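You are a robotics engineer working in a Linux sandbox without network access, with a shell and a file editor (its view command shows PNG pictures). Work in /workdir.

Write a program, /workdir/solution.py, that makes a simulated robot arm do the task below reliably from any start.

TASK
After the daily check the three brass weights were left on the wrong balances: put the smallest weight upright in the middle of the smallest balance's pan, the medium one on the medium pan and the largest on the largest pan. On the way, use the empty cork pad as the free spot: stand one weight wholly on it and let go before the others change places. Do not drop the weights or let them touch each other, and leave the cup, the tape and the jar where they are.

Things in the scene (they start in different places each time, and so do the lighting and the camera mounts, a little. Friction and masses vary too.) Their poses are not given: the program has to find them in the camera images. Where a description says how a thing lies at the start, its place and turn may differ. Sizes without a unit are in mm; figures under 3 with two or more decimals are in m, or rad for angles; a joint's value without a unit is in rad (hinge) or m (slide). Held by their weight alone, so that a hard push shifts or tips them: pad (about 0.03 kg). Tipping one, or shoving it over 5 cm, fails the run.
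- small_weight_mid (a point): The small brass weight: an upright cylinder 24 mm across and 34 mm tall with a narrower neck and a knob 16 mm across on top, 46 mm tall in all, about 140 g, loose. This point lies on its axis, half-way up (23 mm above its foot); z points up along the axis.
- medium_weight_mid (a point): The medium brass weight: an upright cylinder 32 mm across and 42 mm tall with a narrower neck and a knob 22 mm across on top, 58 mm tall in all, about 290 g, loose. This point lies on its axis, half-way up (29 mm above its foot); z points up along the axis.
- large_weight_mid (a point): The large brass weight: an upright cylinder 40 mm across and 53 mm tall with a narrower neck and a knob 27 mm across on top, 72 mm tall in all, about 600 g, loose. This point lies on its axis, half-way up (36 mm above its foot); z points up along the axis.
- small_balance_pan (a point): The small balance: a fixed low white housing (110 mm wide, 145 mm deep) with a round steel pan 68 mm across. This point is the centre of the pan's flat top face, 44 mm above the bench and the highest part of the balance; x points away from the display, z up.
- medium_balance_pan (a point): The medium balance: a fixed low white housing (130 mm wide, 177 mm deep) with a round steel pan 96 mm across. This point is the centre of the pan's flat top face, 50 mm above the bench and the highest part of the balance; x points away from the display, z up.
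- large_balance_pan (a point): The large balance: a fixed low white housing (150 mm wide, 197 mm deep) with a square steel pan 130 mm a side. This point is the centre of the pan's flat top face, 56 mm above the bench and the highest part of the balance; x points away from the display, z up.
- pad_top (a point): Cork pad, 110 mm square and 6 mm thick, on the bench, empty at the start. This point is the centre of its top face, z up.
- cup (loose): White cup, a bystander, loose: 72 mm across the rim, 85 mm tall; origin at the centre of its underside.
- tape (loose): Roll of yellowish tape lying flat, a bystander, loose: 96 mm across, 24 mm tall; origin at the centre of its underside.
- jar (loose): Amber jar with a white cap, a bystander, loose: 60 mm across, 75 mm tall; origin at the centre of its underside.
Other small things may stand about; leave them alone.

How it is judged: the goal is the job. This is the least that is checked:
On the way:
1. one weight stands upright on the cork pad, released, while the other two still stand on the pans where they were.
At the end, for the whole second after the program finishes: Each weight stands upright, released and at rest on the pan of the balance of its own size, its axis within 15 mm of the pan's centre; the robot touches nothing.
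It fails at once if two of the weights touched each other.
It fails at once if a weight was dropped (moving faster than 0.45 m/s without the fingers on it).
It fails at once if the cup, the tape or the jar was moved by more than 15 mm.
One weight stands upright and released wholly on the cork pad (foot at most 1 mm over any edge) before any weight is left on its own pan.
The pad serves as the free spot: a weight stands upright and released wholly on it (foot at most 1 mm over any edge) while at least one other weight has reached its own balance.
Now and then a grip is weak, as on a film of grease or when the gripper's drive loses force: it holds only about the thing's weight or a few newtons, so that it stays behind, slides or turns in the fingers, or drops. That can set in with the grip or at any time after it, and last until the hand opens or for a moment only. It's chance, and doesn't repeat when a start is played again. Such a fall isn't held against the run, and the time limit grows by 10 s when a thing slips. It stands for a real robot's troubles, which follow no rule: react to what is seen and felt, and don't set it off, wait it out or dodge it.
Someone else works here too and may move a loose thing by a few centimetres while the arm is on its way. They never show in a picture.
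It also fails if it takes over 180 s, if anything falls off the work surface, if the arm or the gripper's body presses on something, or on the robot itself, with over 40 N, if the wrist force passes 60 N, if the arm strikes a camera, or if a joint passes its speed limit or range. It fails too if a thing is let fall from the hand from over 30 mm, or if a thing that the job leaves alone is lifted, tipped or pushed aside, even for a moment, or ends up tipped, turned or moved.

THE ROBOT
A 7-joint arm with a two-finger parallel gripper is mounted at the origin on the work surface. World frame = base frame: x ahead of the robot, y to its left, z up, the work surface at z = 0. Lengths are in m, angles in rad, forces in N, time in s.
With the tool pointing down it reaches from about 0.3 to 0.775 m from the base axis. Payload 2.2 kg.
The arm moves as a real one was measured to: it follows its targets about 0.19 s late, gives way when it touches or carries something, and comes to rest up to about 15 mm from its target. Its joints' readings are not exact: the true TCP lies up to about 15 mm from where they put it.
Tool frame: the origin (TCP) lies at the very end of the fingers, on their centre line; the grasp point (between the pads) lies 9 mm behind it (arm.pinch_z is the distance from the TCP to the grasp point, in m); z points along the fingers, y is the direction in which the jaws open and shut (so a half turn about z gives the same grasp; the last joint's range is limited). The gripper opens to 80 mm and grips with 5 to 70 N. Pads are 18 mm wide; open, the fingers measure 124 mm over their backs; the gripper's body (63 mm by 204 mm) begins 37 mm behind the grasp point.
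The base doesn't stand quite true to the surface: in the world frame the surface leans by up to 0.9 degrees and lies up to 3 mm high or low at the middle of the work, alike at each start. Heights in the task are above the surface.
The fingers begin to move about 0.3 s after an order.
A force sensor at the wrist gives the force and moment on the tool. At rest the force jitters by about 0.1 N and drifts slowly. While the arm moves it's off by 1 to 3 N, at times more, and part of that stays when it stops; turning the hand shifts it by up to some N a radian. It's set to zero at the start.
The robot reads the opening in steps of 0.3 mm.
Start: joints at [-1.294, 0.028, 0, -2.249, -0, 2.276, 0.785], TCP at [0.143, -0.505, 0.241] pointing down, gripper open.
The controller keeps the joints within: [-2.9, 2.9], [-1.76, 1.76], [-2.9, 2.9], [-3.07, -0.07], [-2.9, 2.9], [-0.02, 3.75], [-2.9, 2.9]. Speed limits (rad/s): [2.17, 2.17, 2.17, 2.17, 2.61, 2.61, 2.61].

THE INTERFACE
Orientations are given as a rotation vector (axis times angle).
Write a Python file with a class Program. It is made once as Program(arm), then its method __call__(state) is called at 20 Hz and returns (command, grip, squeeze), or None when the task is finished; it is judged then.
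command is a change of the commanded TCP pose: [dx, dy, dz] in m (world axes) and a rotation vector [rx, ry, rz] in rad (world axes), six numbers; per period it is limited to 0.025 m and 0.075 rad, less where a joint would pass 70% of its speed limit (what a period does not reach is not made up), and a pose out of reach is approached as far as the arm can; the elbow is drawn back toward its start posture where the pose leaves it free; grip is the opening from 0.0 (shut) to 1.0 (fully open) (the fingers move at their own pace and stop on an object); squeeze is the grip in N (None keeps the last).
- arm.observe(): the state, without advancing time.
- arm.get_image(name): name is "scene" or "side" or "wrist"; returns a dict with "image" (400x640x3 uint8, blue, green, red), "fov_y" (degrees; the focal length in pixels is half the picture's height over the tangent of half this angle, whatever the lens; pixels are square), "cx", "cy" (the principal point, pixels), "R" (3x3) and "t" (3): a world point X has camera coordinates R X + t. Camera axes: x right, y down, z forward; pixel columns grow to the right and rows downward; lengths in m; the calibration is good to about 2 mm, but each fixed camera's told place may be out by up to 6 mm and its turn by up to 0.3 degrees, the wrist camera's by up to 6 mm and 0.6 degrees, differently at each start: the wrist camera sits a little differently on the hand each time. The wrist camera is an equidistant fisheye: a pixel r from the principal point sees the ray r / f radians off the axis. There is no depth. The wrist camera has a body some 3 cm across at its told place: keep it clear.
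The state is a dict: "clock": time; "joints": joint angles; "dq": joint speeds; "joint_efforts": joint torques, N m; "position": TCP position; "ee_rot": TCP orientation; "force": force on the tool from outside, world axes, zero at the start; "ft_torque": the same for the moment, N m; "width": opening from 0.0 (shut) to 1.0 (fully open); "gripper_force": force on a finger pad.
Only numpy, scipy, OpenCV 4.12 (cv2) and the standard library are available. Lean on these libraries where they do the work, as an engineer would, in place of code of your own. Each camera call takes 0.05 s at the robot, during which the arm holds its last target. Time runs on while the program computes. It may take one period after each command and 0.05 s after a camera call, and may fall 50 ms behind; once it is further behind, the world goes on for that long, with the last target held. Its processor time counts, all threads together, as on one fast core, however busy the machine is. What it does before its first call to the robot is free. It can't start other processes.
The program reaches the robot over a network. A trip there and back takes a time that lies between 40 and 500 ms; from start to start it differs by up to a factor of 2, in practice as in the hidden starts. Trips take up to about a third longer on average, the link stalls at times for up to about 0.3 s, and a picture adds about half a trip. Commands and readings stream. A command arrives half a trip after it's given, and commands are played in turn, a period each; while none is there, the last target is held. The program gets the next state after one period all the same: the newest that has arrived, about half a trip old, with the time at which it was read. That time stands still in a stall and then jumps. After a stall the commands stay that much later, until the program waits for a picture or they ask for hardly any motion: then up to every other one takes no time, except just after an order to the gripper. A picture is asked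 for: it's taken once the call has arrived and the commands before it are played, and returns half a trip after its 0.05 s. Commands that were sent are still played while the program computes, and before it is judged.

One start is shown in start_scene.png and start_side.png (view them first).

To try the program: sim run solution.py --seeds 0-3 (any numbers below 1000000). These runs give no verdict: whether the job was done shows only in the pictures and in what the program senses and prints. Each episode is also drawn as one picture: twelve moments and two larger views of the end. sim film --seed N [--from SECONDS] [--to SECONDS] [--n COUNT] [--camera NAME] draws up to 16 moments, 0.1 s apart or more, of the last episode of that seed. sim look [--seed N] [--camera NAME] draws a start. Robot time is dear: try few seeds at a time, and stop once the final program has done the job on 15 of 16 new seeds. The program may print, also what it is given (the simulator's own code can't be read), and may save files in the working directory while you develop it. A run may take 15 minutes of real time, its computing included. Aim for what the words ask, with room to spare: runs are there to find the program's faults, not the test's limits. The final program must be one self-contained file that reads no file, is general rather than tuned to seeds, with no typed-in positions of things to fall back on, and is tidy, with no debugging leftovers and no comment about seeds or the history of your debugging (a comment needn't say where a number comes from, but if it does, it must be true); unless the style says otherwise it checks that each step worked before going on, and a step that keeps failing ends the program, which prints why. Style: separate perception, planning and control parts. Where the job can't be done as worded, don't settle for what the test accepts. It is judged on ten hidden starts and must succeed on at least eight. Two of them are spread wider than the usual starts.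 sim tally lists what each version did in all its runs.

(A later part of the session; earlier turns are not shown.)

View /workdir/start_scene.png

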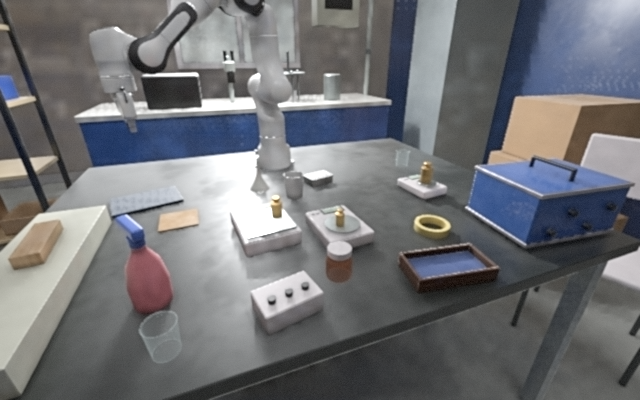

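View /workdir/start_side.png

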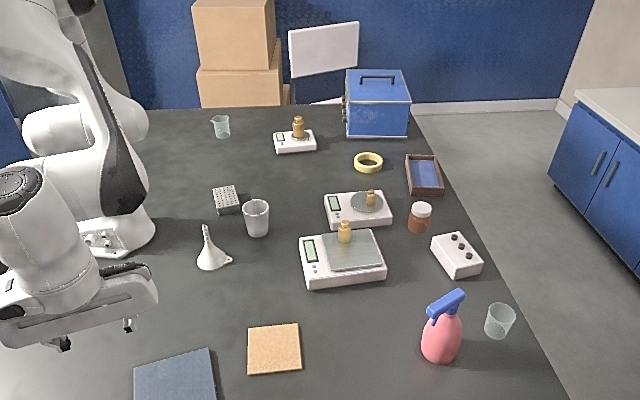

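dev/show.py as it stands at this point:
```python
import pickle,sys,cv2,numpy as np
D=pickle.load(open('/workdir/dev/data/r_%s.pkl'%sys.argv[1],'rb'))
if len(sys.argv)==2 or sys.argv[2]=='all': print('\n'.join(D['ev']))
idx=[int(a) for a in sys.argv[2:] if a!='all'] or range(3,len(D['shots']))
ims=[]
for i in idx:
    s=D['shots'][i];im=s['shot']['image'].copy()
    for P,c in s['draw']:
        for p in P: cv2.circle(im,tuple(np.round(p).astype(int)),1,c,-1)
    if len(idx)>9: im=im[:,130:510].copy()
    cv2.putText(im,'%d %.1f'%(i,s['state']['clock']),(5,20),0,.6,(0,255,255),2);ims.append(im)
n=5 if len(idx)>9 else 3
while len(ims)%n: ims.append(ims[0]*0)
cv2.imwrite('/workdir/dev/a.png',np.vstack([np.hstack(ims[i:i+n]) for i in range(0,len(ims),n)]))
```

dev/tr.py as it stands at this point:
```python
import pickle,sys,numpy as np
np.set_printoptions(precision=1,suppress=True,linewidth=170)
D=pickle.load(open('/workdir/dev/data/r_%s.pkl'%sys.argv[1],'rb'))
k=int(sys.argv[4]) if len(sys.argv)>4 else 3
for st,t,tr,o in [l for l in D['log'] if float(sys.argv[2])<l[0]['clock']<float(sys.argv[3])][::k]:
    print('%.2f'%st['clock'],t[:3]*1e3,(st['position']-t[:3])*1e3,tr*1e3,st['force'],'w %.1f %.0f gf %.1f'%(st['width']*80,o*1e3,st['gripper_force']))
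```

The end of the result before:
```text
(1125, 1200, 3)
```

```bash
cd /workdir; sim run solution.py --seeds 104-109
```

```text
seed 104: ran (101.8 s, 8.62 s of it while the program computed)
  peaks (forces smoothed over 0.04 s; joint_speed as a share of its limit): {'wrist_N': 6.36, 'joint_speed': 0.4}
  printed:
    [ 30.3 s] the large weight stands 1.6 mm from the centre of the pad
    [ 50.6 s] the small weight stands 3.3 mm from the centre of its pan
    [ 71.0 s] the medium weight stands 1.8 mm from the centre of its pan
    [ 79.0 s] large weight: the squeeze is weak, gripping again
    [ 95.2 s] the large weight stands 3.3 mm from the centre of its pan
    [ 97.0 s] the small weight stands 8.0 mm from the centre of its pan
    [ 99.8 s] the medium weight stands 1.9 mm from the centre of its pan
    [ 99.8 s] done: each weight stands in the middle of its own pan
seed 105: ran (105.93 s, 8.18 s of it while the program computed)
  peaks (forces smoothed over 0.04 s; joint_speed as a share of its limit): {'wrist_N': 7.35, 'joint_speed': 0.42}; upsets: ['pad was moved 29 mm at 22.2 s']
  printed:
    [ 32.7 s] the large weight stands 1.3 mm from the centre of the pad
    [ 55.0 s] the small weight stands 1.0 mm from the centre of its pan
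    [ 78.7 s] the medium weight stands 3.2 mm from the centre of its pan
    [ 98.9 s] the large weight stands 3.2 mm from the centre of its pan
    [100.8 s] the small weight stands 1.3 mm from the centre of its pan
    [104.1 s] the medium weight stands 3.6 mm from the centre of its pan
    [104.1 s] done: each weight stands in the middle of its own pan
seed 106: ran (65.31 s, 6.91 s of it while the program computed)
  peaks (forces smoothed over 0.04 s; joint_speed as a share of its limit): {'wrist_N': 7.36, 'joint_speed': 0.44}
  printed:
    [ 26.7 s] the large weight stands 1.6 mm from the centre of the pad
    [ 31.8 s] small weight: it does not stand where it was seen
    [ 38.1 s] medium weight: it does not stand where it was seen
    [ 45.8 s] medium weight: it does not stand where it was seen
    [ 52.9 s] medium weight: it does not stand where it was seen
    [ 62.1 s] medium weight: it does not stand where it was seen
    [ 63.8 s] giving up: the medium weight was not seen in its place after 4 tries
seed 107: ran (54.03 s, 7.29 s of it while the program computed)
  peaks (forces smoothed over 0.04 s; joint_speed as a share of its limit): {'wrist_N': 6.36, 'joint_speed': 0.5}
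  printed:
    [ 28.6 s] the large weight stands 3.0 mm from the centre of the pad
    [ 32.0 s] small weight: it does not stand where it was seen
    [ 37.2 s] small weight: it does not stand where it was seen
    [ 43.1 s] small weight: it does not stand where it was seen
    [ 49.6 s] small weight: it does not stand where it was seen
    [ 52.5 s] giving up: the small weight was not seen in its place after 4 tries
seed 108: ran (116.57 s, 8.85 s of it while the program computed)
  peaks (forces smoothed over 0.04 s; joint_speed as a share of its limit): {'wrist_N': 6.45, 'joint_speed': 0.45}; upsets: ['pad was moved 27 mm at 25.2 s']
  printed:
    [ 37.5 s] the large weight stands 4.1 mm from the centre of the pad
    [ 46.5 s] small weight: the squeeze has become weak
    [ 50.1 s] small weight: it has to be gripped anew
    [ 72.1 s] the small weight stands 4.9 mm from the centre of its pan
    [ 94.4 s] the medium weight stands 2.2 mm from the centre of its pan
    [111.3 s] the large weight stands 3.6 mm from the centre of its pan
    [113.6 s] the medium weight stands 3.6 mm from the centre of its pan
    [115.1 s] the small weight stands 6.2 mm from the centre of its pan
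    [115.1 s] done: each weight stands in the middle of its own pan
seed 109: ran (114.7 s, 6.58 s of it while the program computed)
  peaks (forces smoothed over 0.04 s; joint_speed as a share of its limit): {'wrist_N': 8.43, 'joint_speed': 0.38}
  printed:
    [ 19.9 s] large weight: the squeeze has become weak
    [ 24.6 s] large weight: it has to be gripped anew
    [ 42.8 s] the large weight stands 3.3 mm from the centre of the pad
    [ 62.8 s] the small weight stands 3.0 mm from the centre of its pan
    [ 88.5 s] the medium weight stands 2.4 mm from the centre of its pan
    [108.8 s] the large weight stands 3.5 mm from the centre of its pan
    [111.4 s] the small weight stands 8.2 mm from the centre of its pan
    [113.2 s] the medium weight stands 6.0 mm from the centre of its pan
    [113.2 s] done: each weight stands in the middle of its own pan
seed 104 drawn, picture: /workdir/pics/film_32_104.png
seed 105 drawn, picture: /workdir/pics/film_32_105.png
seed 106 drawn, picture: /workdir/pics/film_32_106.png
seed 107 drawn, picture: /workdir/pics/film_32_107.png
seed 108 drawn, picture: /workdir/pics/film_32_108.png
seed 109 drawn, picture: /workdir/pics/film_32_109.png
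6 run
```

```bash
cd /workdir; sim run dev/dbg.py --seeds 106-107
```

View /workdir/pics/film_32_106.png

```text
seed 106: ran (67.48 s, 7.22 s of it while the program computed)
  peaks (forces smoothed over 0.04 s; joint_speed as a share of its limit): {'wrist_N': 7.36, 'joint_speed': 0.44}
  printed:
    [ 31.2 s] the large weight stands 2.1 mm from the centre of the pad
    [ 36.3 s] small weight: it does not stand where it was seen
    [ 43.0 s] medium weight: it does not stand where it was seen
    [ 50.5 s] medium weight: it does not stand where it was seen
    [ 57.7 s] medium weight: it does not stand where it was seen
    [ 64.7 s] medium weight: it does not stand where it was seen
    [ 66.0 s] giving up: the medium weight was not seen in its place after 4 tries
    tag 4614 delay 0.37 mount [ 0.7  0.3 -0.1]
seed 107: ran (113.67 s, 4.19 s of it while the program computed)
  peaks (forces smoothed over 0.04 s; joint_speed as a share of its limit): {'wrist_N': 6.38, 'joint_speed': 0.53}
  printed:
    [ 28.4 s] the large weight stands 2.5 mm from the centre of the pad
    [ 31.8 s] small weight: it does not stand where it was seen
    [ 53.0 s] the small weight stands 2.2 mm from the centre of its pan
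    [ 71.2 s] the medium weight stands 2.3 mm from the centre of its pan
    [ 82.7 s] large weight: it has shifted in the fingers
    [ 82.7 s] large weight: it does not follow the hand
    [ 87.9 s] large weight: it has to be gripped anew
    [107.2 s] the large weight stands 3.2 mm from the centre of its pan
    [109.1 s] the medium weight stands 2.2 mm from the centre of its pan
    [112.1 s] the small weight stands 3.6 mm from the centre of its pan
    [112.1 s] done: each weight stands in the middle of its own pan
    tag 8156 delay 0.41 mount [ 1.9  0.2 -4.3]
seed 106 drawn, picture: /workdir/pics/film_34_106.png
seed 107 drawn, picture: /workdir/pics/film_34_107.png
2 run
```

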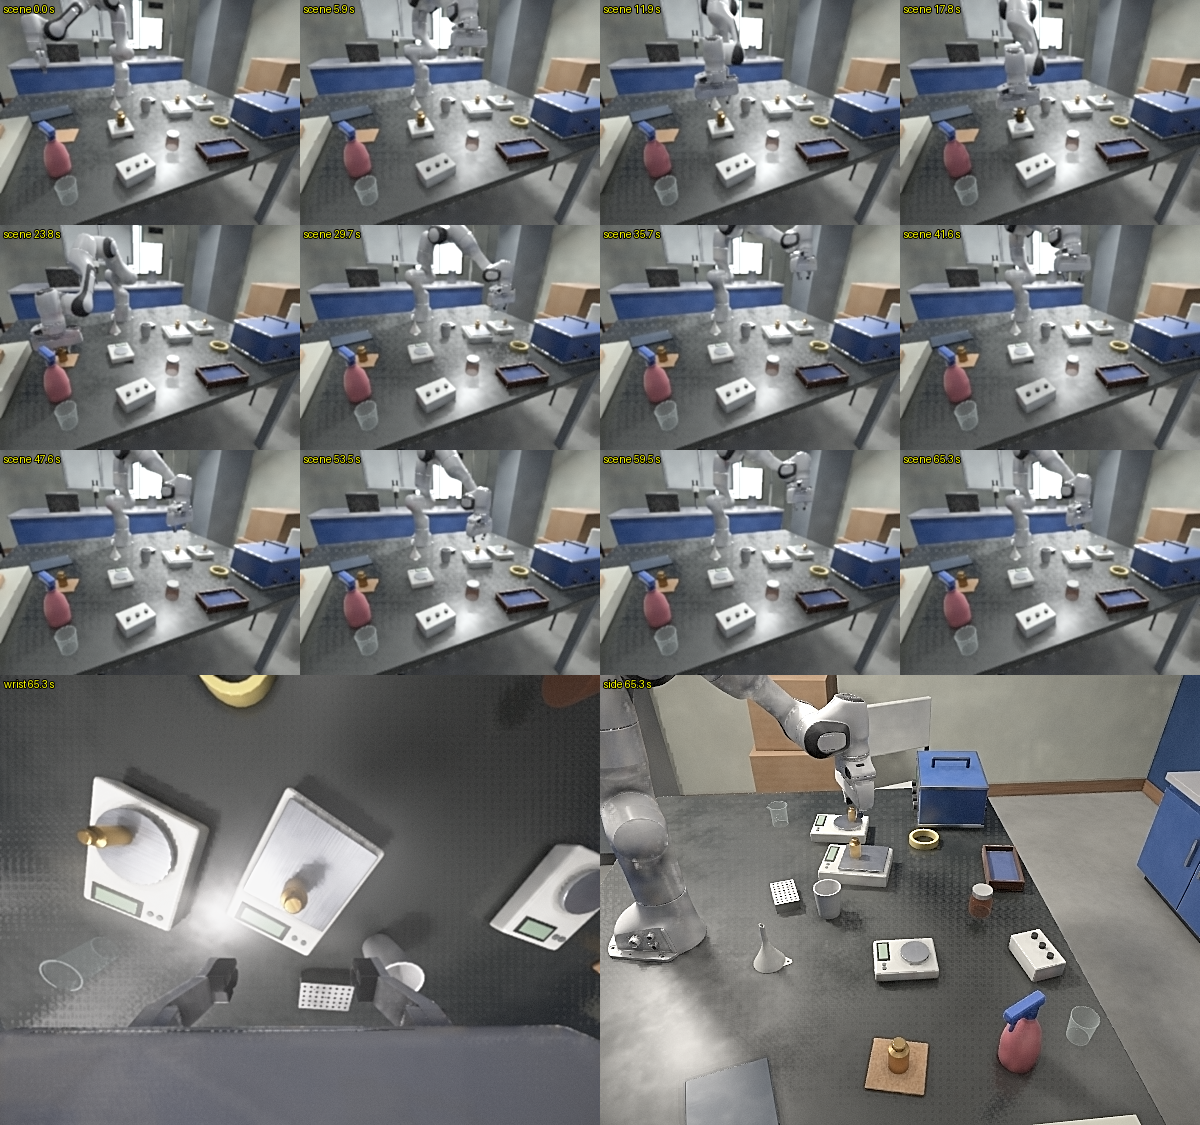

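```bash
cd /workdir; python3 dev/show.py 4614 all | grep -v transit | tail -60; python3 dev/show.py 8156 all | grep -v transit | sed -n 12,40p; python3 dev/show.py 4614 12 13 14 15 16 17
```

View /workdir/dev/a.png

```text
 16.42    bal small [ 611.7 -178.7    2.6] 0.0
 16.42 #8 weight large [ 585.1 -163.4   44.6] 0.89 True tool [-0.3  0.1 95.6]
 20.04 #9 weight large [ 585.2 -161.8   44.7] 0.82 True tool [ 0.7 -1.5 34. ]
 21.03 carry z 0.108 28
 22.80 #10 held [-0.   0.  33.2] [ 0.2  0.6 33.4] [  0.6  -0.9 -57. ]
 26.02    pad [ 513.2 -427.7    2.4] 1.0
 26.02 #11 held [-0.   0.  33.2] [ 1.4  0.4 30.6] [  0.5  -0.4 -57. ]
 31.23    pad [ 512.3 -428.5    2.6] 1.0
 31.23 #12 weight large [ 514.2 -429.2    8.1] 0.87 True tool [ -4.3  -1.3 107.9]
 31.23 *** the large weight stands 2.1 mm from the centre of the pad
 31.23 yaw 0.03 [np.float64(0.092), np.float64(0.1)]
 36.32    bal medium [450.  454.3   5.6] 0.85
 36.32 #13 weight small None 0.0 None tool None
 36.32 *** small weight: it does not stand where it was seen
 38.21    bal medium [453.1 452.9   5.1] 0.77
 38.21    bal medium [453.5 452.9   5.2] 0.73
 38.21    bal medium [453.  453.    5.1] 0.8
 38.21 #14 weight small None 0.0 None tool None
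 39.94    bal medium [456.2 451.4   7.1] 0.84
 39.94 #15 weight small [801.1 -20.7  14.2] 0.69 False tool [191.  487.  378.9]
 39.94 yaw 0.33 [np.float64(0.1), np.float64(0.097)]
 43.05    bal large [490.5 229.6   4.6] 0.93
 43.05    bal large [490.5 229.5   4.6] 0.92
 43.05 #16 weight medium [463.4 239.5  60. ] 0.44 True tool [-3.9 -6.6 84.5]
 43.05 *** medium weight: it does not stand where it was seen
 44.74    bal large [491.8 227.5   4.4] 0.94
 44.74 #17 weight medium [465.  237.3  59.9] 0.61 True tool [ -7.3  -0.3 145.3]
 46.33    bal large [493.6 222.    4.4] 0.8
 46.33 #18 weight medium [370.2 788.3   6.2] 0.51 True tool [-220.4 -649.5  321. ]
 48.40    bal large [497.2 226.5   6.6] 1.0
 48.40 #19 weight medium [470.6 234.6  62.5] 0.82 True tool [-75.6 160.6 286.9]
 48.40 yaw 0.33 [np.float64(0.1), np.float64(0.097)]
 50.55    bal large [490.7 229.2   4.5] 0.93
 50.55 #20 weight medium [463.2 239.   60. ] 0.45 True tool [ -5.8 -10.1  86.2]
 50.55 *** medium weight: it does not stand where it was seen
 51.82    bal large [491.8 227.6   4.4] 0.94
 51.82 #21 weight medium [465.  237.2  60. ] 0.58 True tool [ -9.5  -3.9 150.6]
 53.57    bal large [493.5 222.2   4.2] 0.77
 53.57    bal large [493.9 222.1   4.8] 0.78
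 53.57    bal large [493.6 222.1   4.6] 0.78
 53.57 #22 weight medium [ 754.2 -423.4    2. ] 0.53 True tool [143.8 577.1 382. ]
 55.77    bal large [497.3 226.6   6.8] 1.0
 55.77 #23 weight medium [470.9 234.7  62.7] 0.82 True tool [-76.7 163.6 286.2]
 55.77 yaw 0.33 [np.float64(0.1), np.float64(0.097)]
 57.74    bal large [490.7 229.1   4.4] 0.92
 57.74 #24 weight medium [463.4 239.2  59.9] 0.45 True tool [ -4.8 -10.5  85.7]
 57.74 *** medium weight: it does not stand where it was seen
 59.13    bal large [491.7 227.6   4.2] 0.94
 59.13 #25 weight medium [464.9 237.2  59.9] 0.58 True tool [-10.4  -3.9 150.8]
 60.75    bal large [493.5 222.1   4.3] 0.8
 60.75 #26 weight medium [ 755.  -423.4    2. ] 0.52 True tool [143.7 578.3 381.1]
 62.76    bal large [497.3 226.7   6.8] 1.0
 62.76 #27 weight medium [470.7 234.8  62.7] 0.82 True tool [-76.6 163.9 286.2]
 62.76 yaw 0.48 [np.float64(0.1), np.float64(0.095)]
 64.74    bal large [490.8 229.    4.6] 0.95
 64.74 #28 weight medium [464.  238.8  60. ] 0.56 True tool [-3.4 -9.7 88.6]
 64.74 *** medium weight: it does not stand where it was seen
 66.00    bal large [491.6 227.5   4.3] 0.96
 66.00 #29 weight medium [464.9 237.7  59.8] 0.68 True tool [-10.   -5.4 150.5]
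 66.00 *** giving up: the medium weight was not seen in its place after 4 tries
 28.41    pad [689.5 224.4   7.3] 1.0
 28.41 #12 weight large [687.4 223.1  13.1] 0.92 True tool [ -9.   -2.2 108.5]
 28.41 *** the large weight stands 2.5 mm from the centre of the pad
 28.41 yaw 0.75 [np.float64(0.1), np.float64(0.066)]
 31.78    bal medium [ 415.  -293.2    2.9] 0.75
 31.78    bal medium [ 414.9 -293.3    2.6] 0.83
 31.78 #13 weight small [ 396.1 -318.1   64.6] 0.8 False tool [-26.7  -2.6  62.6]
 31.78 *** small weight: it does not stand where it was seen
 33.87    bal medium [ 412.1 -295.6    1.8] 0.94
 33.87 #14 weight small [ 414.6 -302.6   51.8] 0.71 True tool [ 22.2  -2.  153.8]
 33.87 yaw 0.75 [np.float64(0.1), np.float64(0.066)]
 35.87    bal medium [ 415.  -293.2    2.4] 0.8
 35.87 #15 weight small [ 421.2 -298.3   51.9] 0.8 True tool [10.1  3.7 70.9]
 36.95    bal medium [ 415.4 -293.4    2.7] 0.7
 36.95    bal medium [ 415.4 -293.2    3. ] 0.7
 36.95    bal medium [ 415.4 -293.3    3. ] 0.7
 36.95    bal medium [ 415.4 -293.1    3. ] 0.67
 36.95    bal medium [ 415.4 -293.3    2.9] 0.67
 36.95    bal medium [ 414.  -291.1    2.1] 0.21
 36.95    bal medium [ 415.8 -293.7    0.5] 0.61
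 36.95    bal medium [ 415.2 -293.6    2.2] 0.69
 36.95    bal medium [ 415.8 -293.7    0.5] 0.62
 36.95    bal medium [ 415.3 -293.3    2.5] 0.69
 36.95    bal medium [ 415.3 -293.5    2.5] 0.69
 36.95    bal medium [ 415.4 -293.3    2.7] 0.68
 36.95    bal medium [ 446.3 -286.    -0. ] 0.3
 36.95    bal medium [ 446.3 -285.9    0.1] 0.28
 36.95    bal medium [ 440.4 -265.8   -0.4] 0.14
 36.95    bal medium [ 415.  -261.2    2.4] 0.0
```

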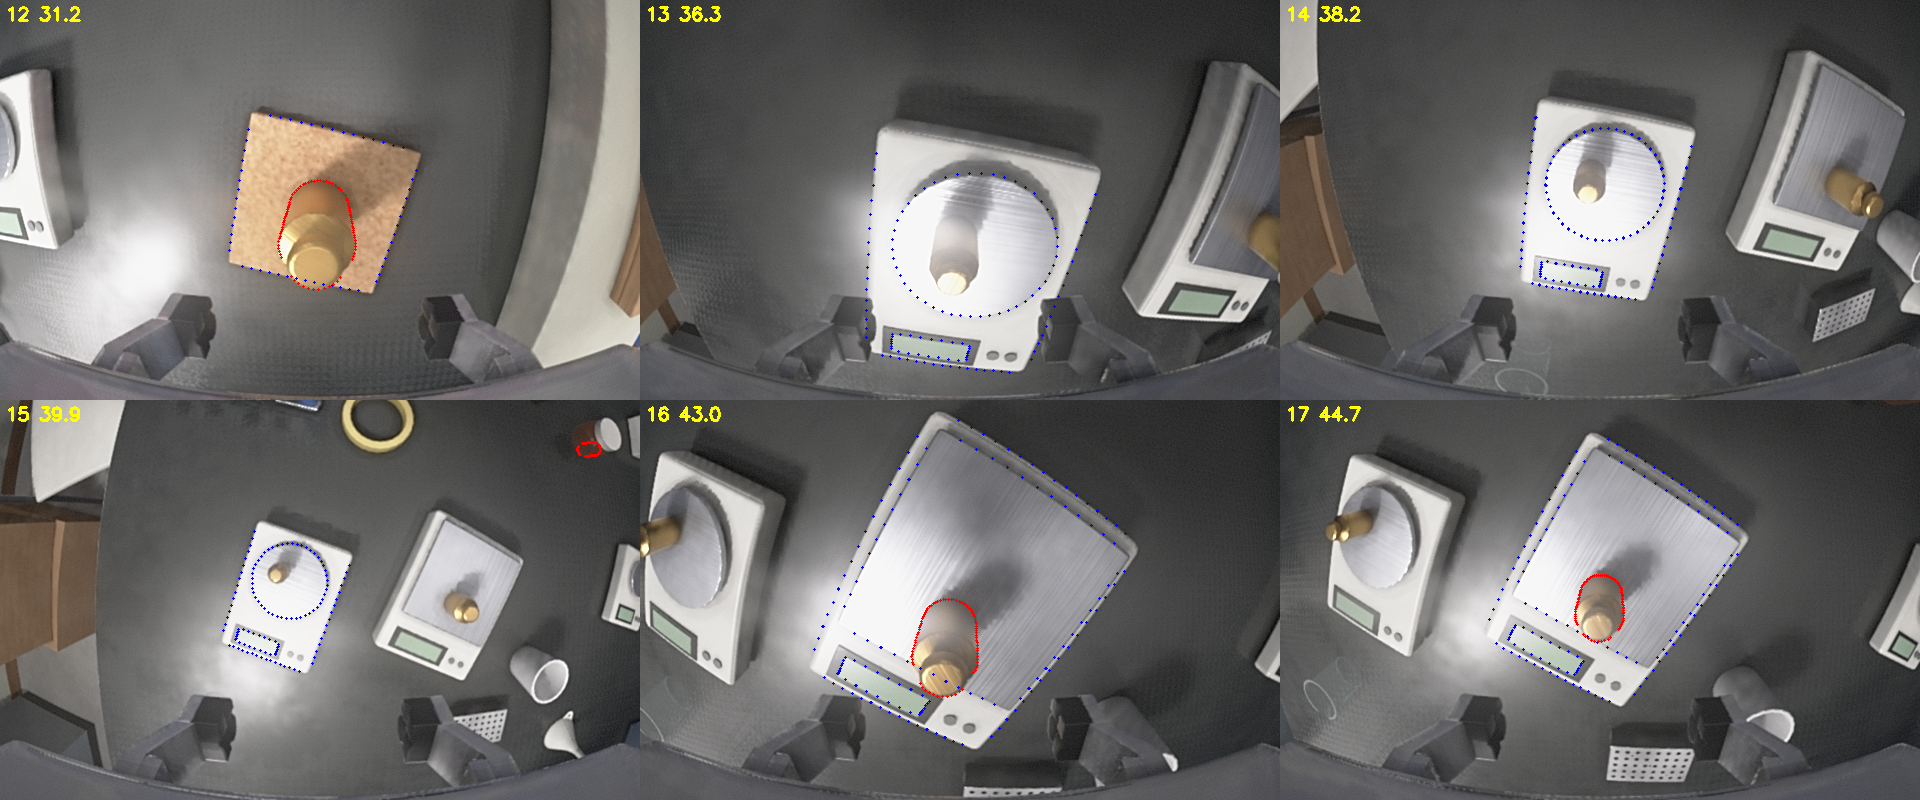

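```bash
cd /workdir; cat > dev/lib.py <<'E'
import pickle,glob,sys,time
exec(open('/workdir/solution.py').read())
np.set_printoptions(precision=2,suppress=True,linewidth=170)
def load(tag):
    D=pickle.load(open('/workdir/dev/data/r_%s.pkl'%tag,'rb'));S=D['shots'];st=S[2]['state']
    cam=WristCamera(S[2]['shot'],Pose(st['position'],Rotation.from_rotvec(st['ee_rot']).as_matrix()));cam.mount=Pose(*D['mount'][:2])
    return D,S,cam
TAGS=[f[-8:-4] for f in sorted(glob.glob('/workdir/dev/data/r_*.pkl'))]
E
cat > dev/t7.py <<'E'
exec(open('dev/lib.py').read())
rows=[]
for tag,idx in (('4614',(13,14,15,16,17)),('8156',(13,14,15)),('2410',(31,))):
    D,S,cam=load(tag)
    for i in idx:
        s=S[i];A=pickle.loads(s['args']);v=cam.view(s['shot'],s['state']['width']*.08)
        c=np.int32(v.project(A['near']+.02*UP));x,y=np.clip(c,90,[550,310]);sl=np.s_[y-90:y+90,x-90:x+90]
        g=lambda a:cv2.cvtColor(np.uint8(np.clip(a,0,255)),cv2.COLOR_GRAY2BGR)
        hm=lambda a:cv2.applyColorMap(np.uint8(np.clip(a,0,255)),cv2.COLORMAP_TURBO)
        rows.append(np.vstack([s['shot']['image'][sl],hm((v.gold[sl]+.1)/.4*255),hm((-v.tint[sl][...,0]+.1)/.4*255),g(v.brass[sl]*255.)]))
cv2.imwrite('dev/a.png',cv2.resize(np.hstack(rows),None,fx=1.2,fy=1.2))
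E
python3 dev/t7.py
```

View /workdir/dev/a.png

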